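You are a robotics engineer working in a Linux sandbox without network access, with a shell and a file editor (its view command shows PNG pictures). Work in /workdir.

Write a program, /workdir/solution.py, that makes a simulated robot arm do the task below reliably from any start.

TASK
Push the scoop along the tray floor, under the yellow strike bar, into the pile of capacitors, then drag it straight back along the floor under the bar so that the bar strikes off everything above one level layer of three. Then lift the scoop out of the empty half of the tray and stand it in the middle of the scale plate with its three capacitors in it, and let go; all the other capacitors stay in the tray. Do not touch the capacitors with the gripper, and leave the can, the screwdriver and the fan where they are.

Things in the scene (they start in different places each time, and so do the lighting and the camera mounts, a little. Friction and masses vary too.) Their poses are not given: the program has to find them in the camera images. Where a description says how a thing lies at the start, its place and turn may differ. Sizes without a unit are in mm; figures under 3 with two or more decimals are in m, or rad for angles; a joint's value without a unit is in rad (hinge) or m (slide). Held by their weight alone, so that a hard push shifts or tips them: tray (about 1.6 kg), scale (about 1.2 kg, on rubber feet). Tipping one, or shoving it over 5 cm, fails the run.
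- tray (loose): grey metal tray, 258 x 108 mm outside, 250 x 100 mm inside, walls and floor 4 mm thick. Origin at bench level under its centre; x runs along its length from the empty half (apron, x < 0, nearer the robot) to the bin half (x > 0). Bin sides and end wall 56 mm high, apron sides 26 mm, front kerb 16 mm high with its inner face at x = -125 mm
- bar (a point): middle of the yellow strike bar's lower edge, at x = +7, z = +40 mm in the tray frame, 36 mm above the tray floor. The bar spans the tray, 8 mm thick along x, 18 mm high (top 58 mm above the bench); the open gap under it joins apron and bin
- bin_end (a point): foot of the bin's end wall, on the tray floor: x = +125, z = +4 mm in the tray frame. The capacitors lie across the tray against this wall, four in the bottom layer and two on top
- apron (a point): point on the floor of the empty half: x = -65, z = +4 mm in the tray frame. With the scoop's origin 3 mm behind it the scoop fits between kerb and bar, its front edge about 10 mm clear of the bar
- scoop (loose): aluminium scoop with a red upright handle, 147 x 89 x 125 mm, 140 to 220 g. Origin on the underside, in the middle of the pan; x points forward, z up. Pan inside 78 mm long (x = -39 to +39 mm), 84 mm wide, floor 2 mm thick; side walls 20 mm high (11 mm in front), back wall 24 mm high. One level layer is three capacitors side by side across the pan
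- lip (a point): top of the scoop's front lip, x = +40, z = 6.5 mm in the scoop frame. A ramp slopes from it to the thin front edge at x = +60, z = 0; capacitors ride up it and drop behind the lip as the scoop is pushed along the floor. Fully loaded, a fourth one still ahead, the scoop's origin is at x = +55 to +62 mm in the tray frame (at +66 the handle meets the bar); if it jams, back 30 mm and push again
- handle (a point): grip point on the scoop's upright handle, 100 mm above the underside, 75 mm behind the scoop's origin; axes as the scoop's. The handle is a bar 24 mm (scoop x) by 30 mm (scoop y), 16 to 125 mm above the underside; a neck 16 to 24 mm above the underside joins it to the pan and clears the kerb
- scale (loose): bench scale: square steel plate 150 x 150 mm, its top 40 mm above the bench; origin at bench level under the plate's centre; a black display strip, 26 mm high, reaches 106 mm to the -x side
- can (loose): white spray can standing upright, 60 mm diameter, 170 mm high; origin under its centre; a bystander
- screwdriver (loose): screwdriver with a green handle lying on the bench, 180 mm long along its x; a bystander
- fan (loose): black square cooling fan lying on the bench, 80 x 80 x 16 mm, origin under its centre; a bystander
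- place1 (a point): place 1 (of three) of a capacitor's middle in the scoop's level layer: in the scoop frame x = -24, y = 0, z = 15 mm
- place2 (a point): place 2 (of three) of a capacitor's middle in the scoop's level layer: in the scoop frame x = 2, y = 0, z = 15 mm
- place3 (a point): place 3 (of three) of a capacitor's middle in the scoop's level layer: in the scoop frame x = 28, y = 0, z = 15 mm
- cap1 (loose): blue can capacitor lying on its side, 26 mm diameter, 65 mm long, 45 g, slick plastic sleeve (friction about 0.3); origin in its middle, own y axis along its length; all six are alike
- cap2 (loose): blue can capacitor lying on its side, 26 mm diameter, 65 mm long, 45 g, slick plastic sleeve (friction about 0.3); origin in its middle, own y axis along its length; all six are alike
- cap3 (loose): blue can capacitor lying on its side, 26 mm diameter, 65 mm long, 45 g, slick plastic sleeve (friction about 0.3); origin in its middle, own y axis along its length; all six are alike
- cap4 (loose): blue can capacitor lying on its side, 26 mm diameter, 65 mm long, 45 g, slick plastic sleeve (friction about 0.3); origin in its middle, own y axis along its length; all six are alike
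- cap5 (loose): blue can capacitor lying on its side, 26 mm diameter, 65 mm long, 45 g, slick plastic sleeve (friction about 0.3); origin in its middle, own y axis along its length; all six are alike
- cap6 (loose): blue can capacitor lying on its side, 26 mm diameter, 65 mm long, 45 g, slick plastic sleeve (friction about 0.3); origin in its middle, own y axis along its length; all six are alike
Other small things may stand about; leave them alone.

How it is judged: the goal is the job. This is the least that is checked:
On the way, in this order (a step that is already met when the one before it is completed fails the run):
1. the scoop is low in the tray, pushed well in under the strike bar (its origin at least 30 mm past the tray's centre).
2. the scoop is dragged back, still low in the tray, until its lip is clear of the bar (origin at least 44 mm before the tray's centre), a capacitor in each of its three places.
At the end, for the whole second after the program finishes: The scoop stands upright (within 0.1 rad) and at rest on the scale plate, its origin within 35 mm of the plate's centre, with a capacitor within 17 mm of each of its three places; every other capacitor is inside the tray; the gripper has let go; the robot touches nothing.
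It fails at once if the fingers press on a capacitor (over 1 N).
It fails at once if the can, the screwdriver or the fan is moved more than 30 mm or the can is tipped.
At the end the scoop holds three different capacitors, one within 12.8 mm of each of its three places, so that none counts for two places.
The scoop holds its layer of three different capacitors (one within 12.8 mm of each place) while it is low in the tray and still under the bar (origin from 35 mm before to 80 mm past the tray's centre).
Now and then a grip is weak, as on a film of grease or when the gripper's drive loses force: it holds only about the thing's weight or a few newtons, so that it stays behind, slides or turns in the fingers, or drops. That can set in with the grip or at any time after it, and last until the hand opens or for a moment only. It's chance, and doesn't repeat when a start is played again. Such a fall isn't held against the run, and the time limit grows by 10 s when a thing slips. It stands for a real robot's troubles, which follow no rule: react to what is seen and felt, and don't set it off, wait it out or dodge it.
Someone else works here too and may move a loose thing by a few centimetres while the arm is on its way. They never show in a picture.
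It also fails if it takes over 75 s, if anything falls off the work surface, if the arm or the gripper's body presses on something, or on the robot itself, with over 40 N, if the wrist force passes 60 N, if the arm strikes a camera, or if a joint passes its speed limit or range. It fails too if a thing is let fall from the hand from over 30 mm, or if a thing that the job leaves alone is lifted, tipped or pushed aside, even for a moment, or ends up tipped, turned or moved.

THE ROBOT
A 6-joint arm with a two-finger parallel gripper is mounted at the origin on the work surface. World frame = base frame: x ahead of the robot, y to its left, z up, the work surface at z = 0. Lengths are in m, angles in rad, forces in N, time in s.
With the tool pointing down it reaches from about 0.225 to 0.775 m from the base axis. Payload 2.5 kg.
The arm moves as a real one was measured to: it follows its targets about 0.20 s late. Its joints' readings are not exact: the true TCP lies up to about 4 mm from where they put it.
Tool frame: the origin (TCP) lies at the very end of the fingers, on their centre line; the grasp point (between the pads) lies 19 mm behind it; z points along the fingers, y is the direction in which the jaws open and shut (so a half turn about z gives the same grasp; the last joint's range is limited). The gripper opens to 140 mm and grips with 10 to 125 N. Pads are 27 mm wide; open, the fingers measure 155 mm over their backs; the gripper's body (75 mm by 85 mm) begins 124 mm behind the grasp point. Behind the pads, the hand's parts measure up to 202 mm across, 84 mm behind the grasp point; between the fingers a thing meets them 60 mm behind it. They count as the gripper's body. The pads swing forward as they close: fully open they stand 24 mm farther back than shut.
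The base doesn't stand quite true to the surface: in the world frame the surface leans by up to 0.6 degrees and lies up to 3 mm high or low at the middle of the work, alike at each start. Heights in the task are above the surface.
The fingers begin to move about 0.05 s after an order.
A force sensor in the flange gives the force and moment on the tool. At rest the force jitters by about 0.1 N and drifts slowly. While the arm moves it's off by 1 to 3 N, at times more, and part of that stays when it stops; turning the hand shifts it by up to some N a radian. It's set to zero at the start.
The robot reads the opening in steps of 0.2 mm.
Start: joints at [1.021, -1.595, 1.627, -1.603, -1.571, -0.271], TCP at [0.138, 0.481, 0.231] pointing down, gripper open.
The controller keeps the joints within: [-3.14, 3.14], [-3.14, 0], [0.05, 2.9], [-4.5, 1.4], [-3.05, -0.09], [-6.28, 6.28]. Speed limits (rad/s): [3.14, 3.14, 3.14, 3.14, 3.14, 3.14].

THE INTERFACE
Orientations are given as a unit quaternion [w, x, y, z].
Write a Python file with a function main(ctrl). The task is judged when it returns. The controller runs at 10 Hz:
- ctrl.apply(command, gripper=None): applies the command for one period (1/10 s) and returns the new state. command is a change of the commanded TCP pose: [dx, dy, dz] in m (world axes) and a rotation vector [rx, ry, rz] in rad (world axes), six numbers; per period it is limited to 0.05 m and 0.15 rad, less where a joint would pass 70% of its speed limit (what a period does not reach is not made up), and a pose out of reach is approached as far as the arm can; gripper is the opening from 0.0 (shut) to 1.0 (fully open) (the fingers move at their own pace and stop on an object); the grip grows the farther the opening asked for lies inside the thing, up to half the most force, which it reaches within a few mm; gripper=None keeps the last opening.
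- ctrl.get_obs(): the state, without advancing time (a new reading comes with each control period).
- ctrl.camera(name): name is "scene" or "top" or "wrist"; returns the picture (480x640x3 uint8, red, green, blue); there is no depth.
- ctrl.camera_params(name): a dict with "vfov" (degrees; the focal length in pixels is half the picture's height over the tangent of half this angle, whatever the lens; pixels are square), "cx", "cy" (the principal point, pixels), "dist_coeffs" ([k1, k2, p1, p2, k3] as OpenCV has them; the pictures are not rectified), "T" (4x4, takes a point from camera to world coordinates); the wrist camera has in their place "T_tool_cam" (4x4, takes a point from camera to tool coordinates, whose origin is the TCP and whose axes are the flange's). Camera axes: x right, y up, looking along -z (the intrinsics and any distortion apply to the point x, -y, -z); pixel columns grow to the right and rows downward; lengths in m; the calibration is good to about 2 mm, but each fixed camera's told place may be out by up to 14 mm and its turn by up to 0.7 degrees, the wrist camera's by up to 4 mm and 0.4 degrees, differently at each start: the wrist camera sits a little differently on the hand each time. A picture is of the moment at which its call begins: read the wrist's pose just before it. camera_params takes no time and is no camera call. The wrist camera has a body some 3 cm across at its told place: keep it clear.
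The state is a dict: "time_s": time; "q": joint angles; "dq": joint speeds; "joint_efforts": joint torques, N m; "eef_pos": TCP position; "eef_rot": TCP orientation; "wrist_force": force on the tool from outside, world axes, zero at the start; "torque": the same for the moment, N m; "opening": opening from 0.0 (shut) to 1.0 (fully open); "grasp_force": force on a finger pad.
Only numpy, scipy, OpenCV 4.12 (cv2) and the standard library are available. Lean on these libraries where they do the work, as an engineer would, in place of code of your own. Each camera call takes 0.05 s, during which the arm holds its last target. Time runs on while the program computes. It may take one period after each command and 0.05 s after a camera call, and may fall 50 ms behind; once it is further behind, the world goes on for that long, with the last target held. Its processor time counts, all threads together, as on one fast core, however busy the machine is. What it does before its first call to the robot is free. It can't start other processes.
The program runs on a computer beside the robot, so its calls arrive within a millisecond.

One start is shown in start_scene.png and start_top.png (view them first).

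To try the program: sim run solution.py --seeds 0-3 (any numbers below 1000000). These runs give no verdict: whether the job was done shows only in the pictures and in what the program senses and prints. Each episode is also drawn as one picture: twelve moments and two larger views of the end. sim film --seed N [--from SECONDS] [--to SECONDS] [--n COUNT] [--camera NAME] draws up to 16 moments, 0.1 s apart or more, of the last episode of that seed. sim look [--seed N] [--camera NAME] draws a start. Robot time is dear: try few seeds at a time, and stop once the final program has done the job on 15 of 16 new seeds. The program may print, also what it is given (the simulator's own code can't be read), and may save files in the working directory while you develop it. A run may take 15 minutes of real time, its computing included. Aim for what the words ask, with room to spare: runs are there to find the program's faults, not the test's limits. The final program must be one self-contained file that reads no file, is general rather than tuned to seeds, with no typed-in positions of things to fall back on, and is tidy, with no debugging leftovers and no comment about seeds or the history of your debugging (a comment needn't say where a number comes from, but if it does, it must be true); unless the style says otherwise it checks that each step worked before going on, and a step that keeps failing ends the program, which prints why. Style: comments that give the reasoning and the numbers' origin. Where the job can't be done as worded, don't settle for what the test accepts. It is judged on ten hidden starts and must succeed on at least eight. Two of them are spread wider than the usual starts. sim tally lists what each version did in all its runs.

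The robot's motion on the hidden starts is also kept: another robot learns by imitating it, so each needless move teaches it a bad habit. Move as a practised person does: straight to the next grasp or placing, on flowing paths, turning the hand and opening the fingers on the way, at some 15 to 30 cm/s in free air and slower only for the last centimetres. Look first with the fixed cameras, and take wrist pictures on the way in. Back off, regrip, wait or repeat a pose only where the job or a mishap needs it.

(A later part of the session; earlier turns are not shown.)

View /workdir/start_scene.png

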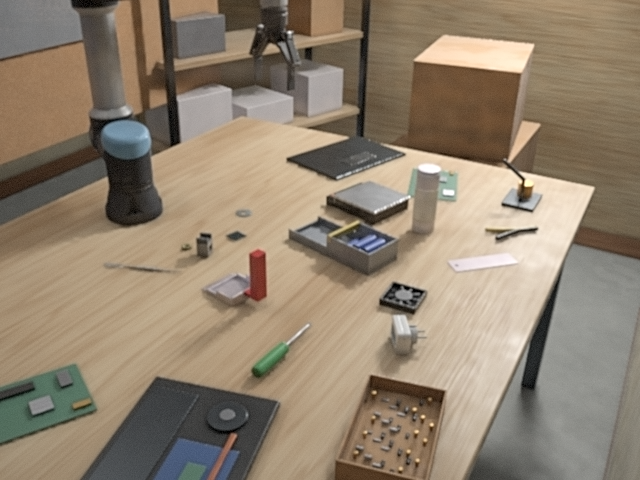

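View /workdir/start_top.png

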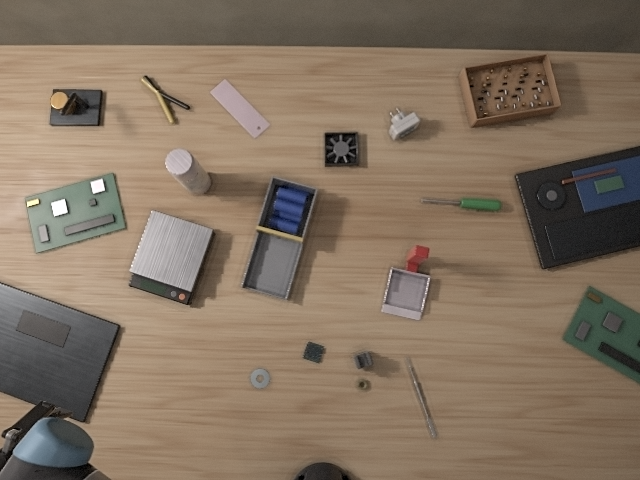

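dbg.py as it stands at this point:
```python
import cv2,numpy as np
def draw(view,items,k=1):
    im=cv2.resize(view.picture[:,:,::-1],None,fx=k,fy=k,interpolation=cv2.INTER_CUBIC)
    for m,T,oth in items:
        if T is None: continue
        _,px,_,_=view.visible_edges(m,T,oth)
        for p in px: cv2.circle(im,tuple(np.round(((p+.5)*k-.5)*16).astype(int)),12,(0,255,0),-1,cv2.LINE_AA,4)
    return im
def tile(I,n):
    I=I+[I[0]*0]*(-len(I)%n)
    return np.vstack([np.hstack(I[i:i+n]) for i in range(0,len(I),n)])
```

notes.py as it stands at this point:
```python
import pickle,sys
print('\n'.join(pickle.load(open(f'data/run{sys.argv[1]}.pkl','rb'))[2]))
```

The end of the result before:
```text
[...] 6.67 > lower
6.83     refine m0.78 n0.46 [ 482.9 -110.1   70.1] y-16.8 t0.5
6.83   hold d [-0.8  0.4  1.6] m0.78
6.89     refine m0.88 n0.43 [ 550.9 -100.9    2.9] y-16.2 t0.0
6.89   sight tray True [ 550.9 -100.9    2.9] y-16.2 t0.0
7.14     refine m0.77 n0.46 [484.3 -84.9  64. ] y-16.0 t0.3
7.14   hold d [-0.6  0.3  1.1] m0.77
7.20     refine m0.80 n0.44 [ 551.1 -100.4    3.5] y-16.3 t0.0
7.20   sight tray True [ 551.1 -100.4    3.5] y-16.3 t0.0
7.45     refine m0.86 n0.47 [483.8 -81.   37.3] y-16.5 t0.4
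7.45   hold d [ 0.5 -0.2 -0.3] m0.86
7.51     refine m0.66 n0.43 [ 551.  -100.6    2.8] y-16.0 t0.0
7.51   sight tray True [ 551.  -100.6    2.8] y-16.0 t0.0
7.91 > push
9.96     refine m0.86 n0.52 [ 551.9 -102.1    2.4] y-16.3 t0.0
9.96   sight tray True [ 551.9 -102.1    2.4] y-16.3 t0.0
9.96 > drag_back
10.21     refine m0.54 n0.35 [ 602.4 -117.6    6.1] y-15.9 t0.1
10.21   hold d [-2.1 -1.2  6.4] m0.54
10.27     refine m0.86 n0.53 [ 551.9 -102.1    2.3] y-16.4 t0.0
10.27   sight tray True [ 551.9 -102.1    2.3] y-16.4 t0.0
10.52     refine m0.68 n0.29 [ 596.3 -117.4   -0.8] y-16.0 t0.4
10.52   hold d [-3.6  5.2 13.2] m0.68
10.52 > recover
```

```bash
cd /workdir; cat > lg.py <<'E'
import pickle,sys,numpy as np
np.set_printoptions(precision=2,suppress=True,linewidth=200)
log,pics,notes,T0=pickle.load(open(f'data/run{sys.argv[1]}.pkl','rb'))
a,b=map(float,sys.argv[2:4])
T=np.linalg.inv(T0[0]) if T0 else np.eye(4)
for c,g,o in log:
    if a<=o['time_s']<=b: print('%.2f'%o['time_s'],np.round(c[:3]*1000,1),np.round((T[:3,:3]@o['eef_pos']+T[:3,3])*1000+([75,0,0] if T0 else 0),1),np.round(T[:3,:3]@o['wrist_force'],1),T[:3,:3]@o['torque'],'%.1f %.1f'%(o['grasp_force'],o['opening']*140))
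E
cat > pv.py <<'E'
import pickle,sys,numpy as np,cv2
from dbg import tile
log,pics,notes,T0=pickle.load(open(f'data/run{sys.argv[1]}.pkl','rb'))
a,b=map(float,sys.argv[2:4]); I=[]
for n,o,im,p in pics:
    if a<=o['time_s']<=b:
        im=cv2.imdecode(im,1)[:,:,::-1].copy(); cv2.putText(im,'%.2f'%o['time_s'],(5,25),0,.9,(0,0,255),2); I.append(cv2.resize(im,None,fx=.7,fy=.7,interpolation=cv2.INTER_AREA))
cv2.imwrite('m.png',tile(I[::max(1,-(-len(I)//12))],4))
E
python3 lg.py 0 6.6 11; python3 lg.py 1 3 8; python3 notes.py 1 | tail -30; python3 pv.py 0 7 11
```

View /workdir/m.png

```text
6.67 [ 3.8 22.5  0. ] [-61.6 -42.3 134.3] [ 0.2 -0.6 -1.7] [-0.07  0.07  0.  ] 63.4 23.1
6.78 [-1.   9.1 -1.7] [-63.4 -26.2 134.2] [ 0.2  0.1 -2. ] [ 0.08  0.03 -0.01] 63.4 23.1
6.99 [-1.2  1.6 -9.7] [-67.9  -5.6 132.4] [ 0.3  0.3 -1.2] [ 0.06  0.06 -0.  ] 63.4 23.1
7.09 [  0.3   0.4 -16.6] [-68.9  -2.8 127.5] [-0.6  0.4 -0.6] [ 0.03  0.1  -0.01] 63.4 23.1
7.30 [  0.1   0.1 -17.2] [-70.   -0.7 109.6] [ 0.  -0.2 -1.2] [-0.01  0.06  0.  ] 63.3 23.1
7.40 [  0.    0.  -13.5] [-69.9  -0.4  99.4] [-0.1  0.1 -0.9] [-0.01  0.07 -0.  ] 63.3 23.1
7.61 [ 0.   0.  -5.4] [-70.3  -0.2  79.6] [-0.1  0.2 -2.2] [-0.01  0.08 -0.  ] 63.3 23.1
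7.71 [ 0.   0.  -1.8] [-70.2  -0.2  74.7] [-0.2  0.3 -2.2] [-0.    0.07  0.01] 63.3 23.1
7.81 [ 0.   0.  -1.8] [-70.2  -0.2  71.1] [ 0.2  0.2 -2.2] [-0.01  0.06 -0.01] 63.3 23.1
7.91 [ 0.   0.  -1.8] [-68.8  -0.2  69.9] [-7.6  0.7 36.7] [1.17 1.56 0.14] 66.1 23.1
8.01 [ 0.7 -0.2 13.2] [-67.9  -0.3  69.8] [-4.3  0.9 30.4] [1.24 0.51 0.13] 65.7 23.1
8.11 [ 3.8 -1.1  0.3] [-69.5  -0.1  71.8] [-0.6  0.1 -2.4] [-0.01  0.21  0.  ] 63.4 23.1
8.21 [ 7.  -2.  -0.1] [-67.4  -0.1  75.3] [-1.   0.1 -1.4] [-0.02  0.14  0.  ] 63.4 23.1
8.31 [ 7.7 -2.2 -0.1] [-62.7  -0.2  77.1] [-0.8 -0.2 -1.7] [-0.02  0.13  0.  ] 63.4 23.1
8.41 [ 7.7 -2.2 -0.1] [-56.2  -0.2  77.7] [-0.6 -0.1 -1.9] [-0.01  0.1   0.01] 63.4 23.1
8.51 [ 7.7 -2.2 -0.1] [-48.8  -0.2  77.9] [-0.6  0.8 -2.2] [-0.    0.08  0.  ] 63.4 23.1
8.61 [ 7.7 -2.2 -0.1] [-41.   -0.2  77.9] [-0.3 -0.5 -2.4] [-0.02  0.09 -0.  ] 63.4 23.1
8.71 [ 7.7 -2.2 -0.1] [-33.7  -0.3  77.6] [-0.4 -0.5 -2.3] [-0.03  0.17 -0.01] 63.3 23.1
8.81 [ 7.7 -2.2 -0.1] [-25.3  -0.3  77.7] [-0.1  0.3 -2.7] [0.02 0.13 0.01] 64.3 23.1
8.91 [ 7.7 -2.2 -0.1] [-17.2  -0.3  77.6] [-0.4 -0.4 -2.3] [-0.01  0.2  -0.01] 64.3 23.1
9.01 [ 7.7 -2.2 -0.1] [-9.3 -0.4 77.4] [-3.8 -0.4 -2.8] [-0.08  1.79 -0.03] 64.2 23.1
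9.11 [ 7.7 -2.2 -0.1] [-1.5 -0.4 77.1] [-0.7 -0.3 -3.1] [-0.02  0.3  -0.01] 64.3 23.1
9.21 [ 7.7 -2.2 -0.2] [ 6.6 -0.4 77.1] [-0.8 -0.7 -3.7] [-0.04  0.31 -0.02] 64.2 23.1
9.31 [ 7.7 -2.2 -0.2] [14.6 -0.4 76.9] [-0.6 -0.4 -3.4] [-0.02  0.35 -0.01] 64.3 23.1
9.41 [ 7.7 -2.2 -0.2] [22.3 -0.4 76.5] [-1.6 -0.2 -3.5] [-0.02  0.62  0.  ] 64.2 23.1
9.51 [ 7.7 -2.2 -0.2] [30.6 -0.4 76.5] [-0.8  0.1 -4.3] [-0.02  0.39  0.01] 64.2 23.1
9.61 [ 6.8 -2.  -0.2] [38.6 -0.5 76.3] [ 0.4 -0.1 -3.2] [-0.02  0.4   0.01] 65.6 23.1
9.71 [ 3.4 -1.  -0.2] [45.8 -0.5 76. ] [-3.7 -0.1 -5.3] [ 0.    1.84 -0.02] 65.3 23.1
9.81 [ 0.5 -0.1 -0.3] [51.  -0.4 75.5] [-0.6 -0.2 -4.6] [-0.01  0.58 -0.  ] 65.5 23.1
9.91 [ 0.   0.  -0.2] [54.3 -0.5 75.5] [-0.2 -0.1 -4.7] [-0.03  0.42 -0.  ] 66.6 22.9
10.06 [-1.2  0.3  0. ] [55.8 -0.5 75.1] [-0.4  0.3 -4.6] [-0.02  0.45  0.  ] 66.7 22.9
10.16 [-6.7  1.9 -0.2] [55.3 -0.5 75. ] [ 0.2  0.2 -4.4] [-0.03  0.2  -0.  ] 66.7 22.9
10.37 [-11.4   3.2  -0.2] [49.2 -0.5 74.9] [ 0.7 -0.3 -4.5] [-0.02  0.19  0.  ] 66.7 22.9
10.47 [-12.    3.4  -0.2] [42.9 -0.6 74.8] [ 1.1  0.7 -3.9] [-0.01  0.11  0.  ] 66.8 22.9
3.06 [0.3 0.2 0. ] [485.9 409.8  71.3] [ 0.1 -0.   0.3] [ 0.   -0.01  0.  ] 0.0 60.1
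3.16 [0. 0. 0.] [486.2 410.1  71.2] [0.  0.1 0.1] [ 0.   -0.02  0.01] 0.0 60.1
3.26 [0. 0. 0.] [486.3 410.2  71.2] [0.2 0.2 0.1] [ 0.02 -0.01  0.01] 0.0 50.1
3.36 [0. 0. 0.] [486.4 410.2  71.2] [ 4.3 -1.6  0.5] [-0.35 -0.85  0.02] 0.5 25.1
3.46 [0. 0. 0.] [486.7 410.4  71.6] [-0.3  0.2  3.8] [-0.01 -0.01  0.03] 62.8 22.9
3.61 [0.  0.  2.2] [486.7 410.3  71.6] [0.8 0.8 1. ] [ 0.12 -0.32  0.04] 62.7 22.9
3.76 [ 0.   0.  12.4] [486.2 410.1  72.9] [ 0.   0.2 -3.6] [0.02 0.08 0.01] 62.6 22.9
3.86 [ 0.   0.  21.3] [486.1 410.1  79.3] [-0.2  0.2 -3.7] [ 0.02  0.1  -0.  ] 62.6 22.9
4.01 [ 0.   0.  21.1] [486.5 410.3  98.5] [-0.4  0.6 -3.5] [ 0.04  0.11 -0.  ] 62.6 22.9
4.11 [-0.5 -1.2 11.7] [486.5 410.2 113.2] [ 0.7  0.3 -2.2] [ 0.04  0.06 -0.  ] 62.6 22.9
4.26 [-3.1 -7.9  1.8] [486.3 409.2 131.9] [ 0.4  0.2 -1.2] [0.12 0.03 0.01] 62.6 22.9
4.36 [ -7.3 -18.6   0. ] [484.3 404.6 137.5] [ 1.   1.6 -1.4] [ 0.23 -0.    0.01] 62.6 22.9
4.51 [-11.3 -28.8   0. ] [478.1 388.7 140.7] [ 0.8  2.1 -1.8] [0.27 0.   0.01] 62.6 22.9
4.61 [-13.5 -34.3   0. ] [471.3 370.4 141.5] [ 1.5  1.9 -1.6] [ 0.27 -0.02  0.02] 62.6 22.9
4.76 [-13.7 -34.9   0. ] [457.5 334.  142.2] [ 1.3  1.1 -1.9] [ 0.17  0.04 -0.  ] 62.6 22.9
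4.86 [-13.7 -34.9   0. ] [447.4 307.5 142.4] [ 1.5  2.3 -2.1] [ 0.15  0.03 -0.02] 62.6 22.9
5.06 [-13.7 -34.9   0. ] [428.1 258.9 142.4] [ 0.8  2.6 -2. ] [ 0.22  0.01 -0.  ] 62.6 22.9
5.16 [-13.7 -34.9   0. ] [418.9 235.4 142.3] [ 1.5  1.7 -1.9] [ 0.18  0.01 -0.  ] 62.6 22.9
5.36 [-13.7 -34.9   0. ] [400.4 188.7 142.3] [ 2.   2.5 -2.1] [ 0.23  0.   -0.02] 62.6 22.9
5.46 [-13. -33.   0.] [391.5 165.5 142.3] [ 2.2  3.  -2.2] [ 0.16  0.01 -0.01] 62.6 22.9
5.66 [-10.  -25.4   0. ] [373.7 120.8 142.1] [ 2.3  3.1 -2. ] [ 0.09  0.03 -0.03] 62.6 22.9
5.76 [ -5.7 -14.5   0. ] [366.6 103.1 142. ] [ 1.7  2.7 -2.4] [-0.07  0.08 -0.03] 62.6 22.9
5.96 [-1.9 -4.8  0. ] [356.   77.5 141.8] [ 1.6  2.3 -2.3] [-0.1   0.1  -0.04] 62.6 22.9
6.06 [-0.1 -0.3  0. ] [353.6  72.  141.7] [ 2.3  2.2 -1.9] [-0.11  0.09 -0.04] 62.6 22.9
6.27 [0. 0. 0.] [351.7  67.6 141.6] [ 1.8  3.  -2.1] [-0.05  0.07 -0.02] 62.6 22.9
6.37 [0. 0. 0.] [351.6  67.1 141.6] [ 1.8  2.8 -2.4] [-0.02  0.07 -0.03] 62.6 22.9
6.58 [0. 0. 0.] [351.4  66.9 141.6] [ 1.8  3.1 -1.9] [-0.03  0.06 -0.03] 62.6 22.9
6.67 [0. 0. 0.] [351.4  66.9 141.6] [ 2.1  2.9 -2.3] [-0.03  0.05 -0.04] 62.6 22.9
6.88 [0. 0. 0.] [351.5  66.9 141.6] [ 2.2  3.3 -1.4] [ 0.    0.02 -0.03] 15.4 23.7
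4.66   sight tray False [488.6 104.6   0. ] y15.5 t0.0
4.91     refine m0.88 n0.46 [519.6 298.3  71.8] y-7.1 t0.4
4.91   hold d [0.1 0.6 0.8] m0.88
4.96     refine m0.31 n0.07 [474.4 150.4   0. ] y-7.3 t0.0
4.96   sight tray False [488.6 104.6   0. ] y15.5 t0.0
5.21     refine m0.87 n0.46 [491.8 234.6  71.8] y-0.3 t0.5
5.21   hold d [-0.   0.7  0.8] m0.87
5.26     refine m0.91 n0.13 [501.1  87.9   0.3] y15.6 t0.0
5.26   sight tray False [488.6 104.6   0. ] y15.5 t0.0
5.51     refine m0.88 n0.43 [463.8 172.9  72.7] y6.4 t0.5
5.51   hold d [-0.   0.6 -0.2] m0.88
5.56     refine m0.91 n0.13 [504.6  88.3  -0.2] y15.7 t0.0
5.56   sight tray False [488.6 104.6   0. ] y15.5 t0.0
5.81     refine m0.87 n0.46 [438.  118.1  71.5] y11.9 t0.5
5.81   hold d [0.2 0.9 0.7] m0.87
5.86     refine m0.91 n0.20 [503.   88.5  -0.4] y14.4 t0.0
5.86   sight tray False [488.6 104.6   0. ] y15.5 t0.0
6.11     refine m0.87 n0.42 [424.1  90.3  72. ] y15.1 t0.5
6.11   hold d [-0.1  0.7 -0.1] m0.87
6.17     refine m0.81 n0.36 [500.8  87.1   1.5] y15.8 t0.0
6.17   sight tray False [488.6 104.6   0. ] y15.5 t0.0
6.42     refine m0.85 n0.42 [421.7  86.1  72.3] y15.7 t0.4
6.42   hold d [-0.1  0.6 -0.4] m0.85
6.47     refine m0.79 n0.36 [500.6  87.3   2. ] y15.3 t0.0
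6.47   sight tray False [488.6 104.6   0. ] y15.5 t0.0
6.72     refine m0.88 n0.42 [421.6  85.9  72. ] y15.7 t0.4
6.72   hold d [-0.1  0.6 -0.2] m0.88
6.78     refine m0.78 n0.36 [501.2  87.1   1.5] y16.2 t0.0
6.78   sight tray False [488.6 104.6   0. ] y15.5 t0.0
6.88 > recover
```

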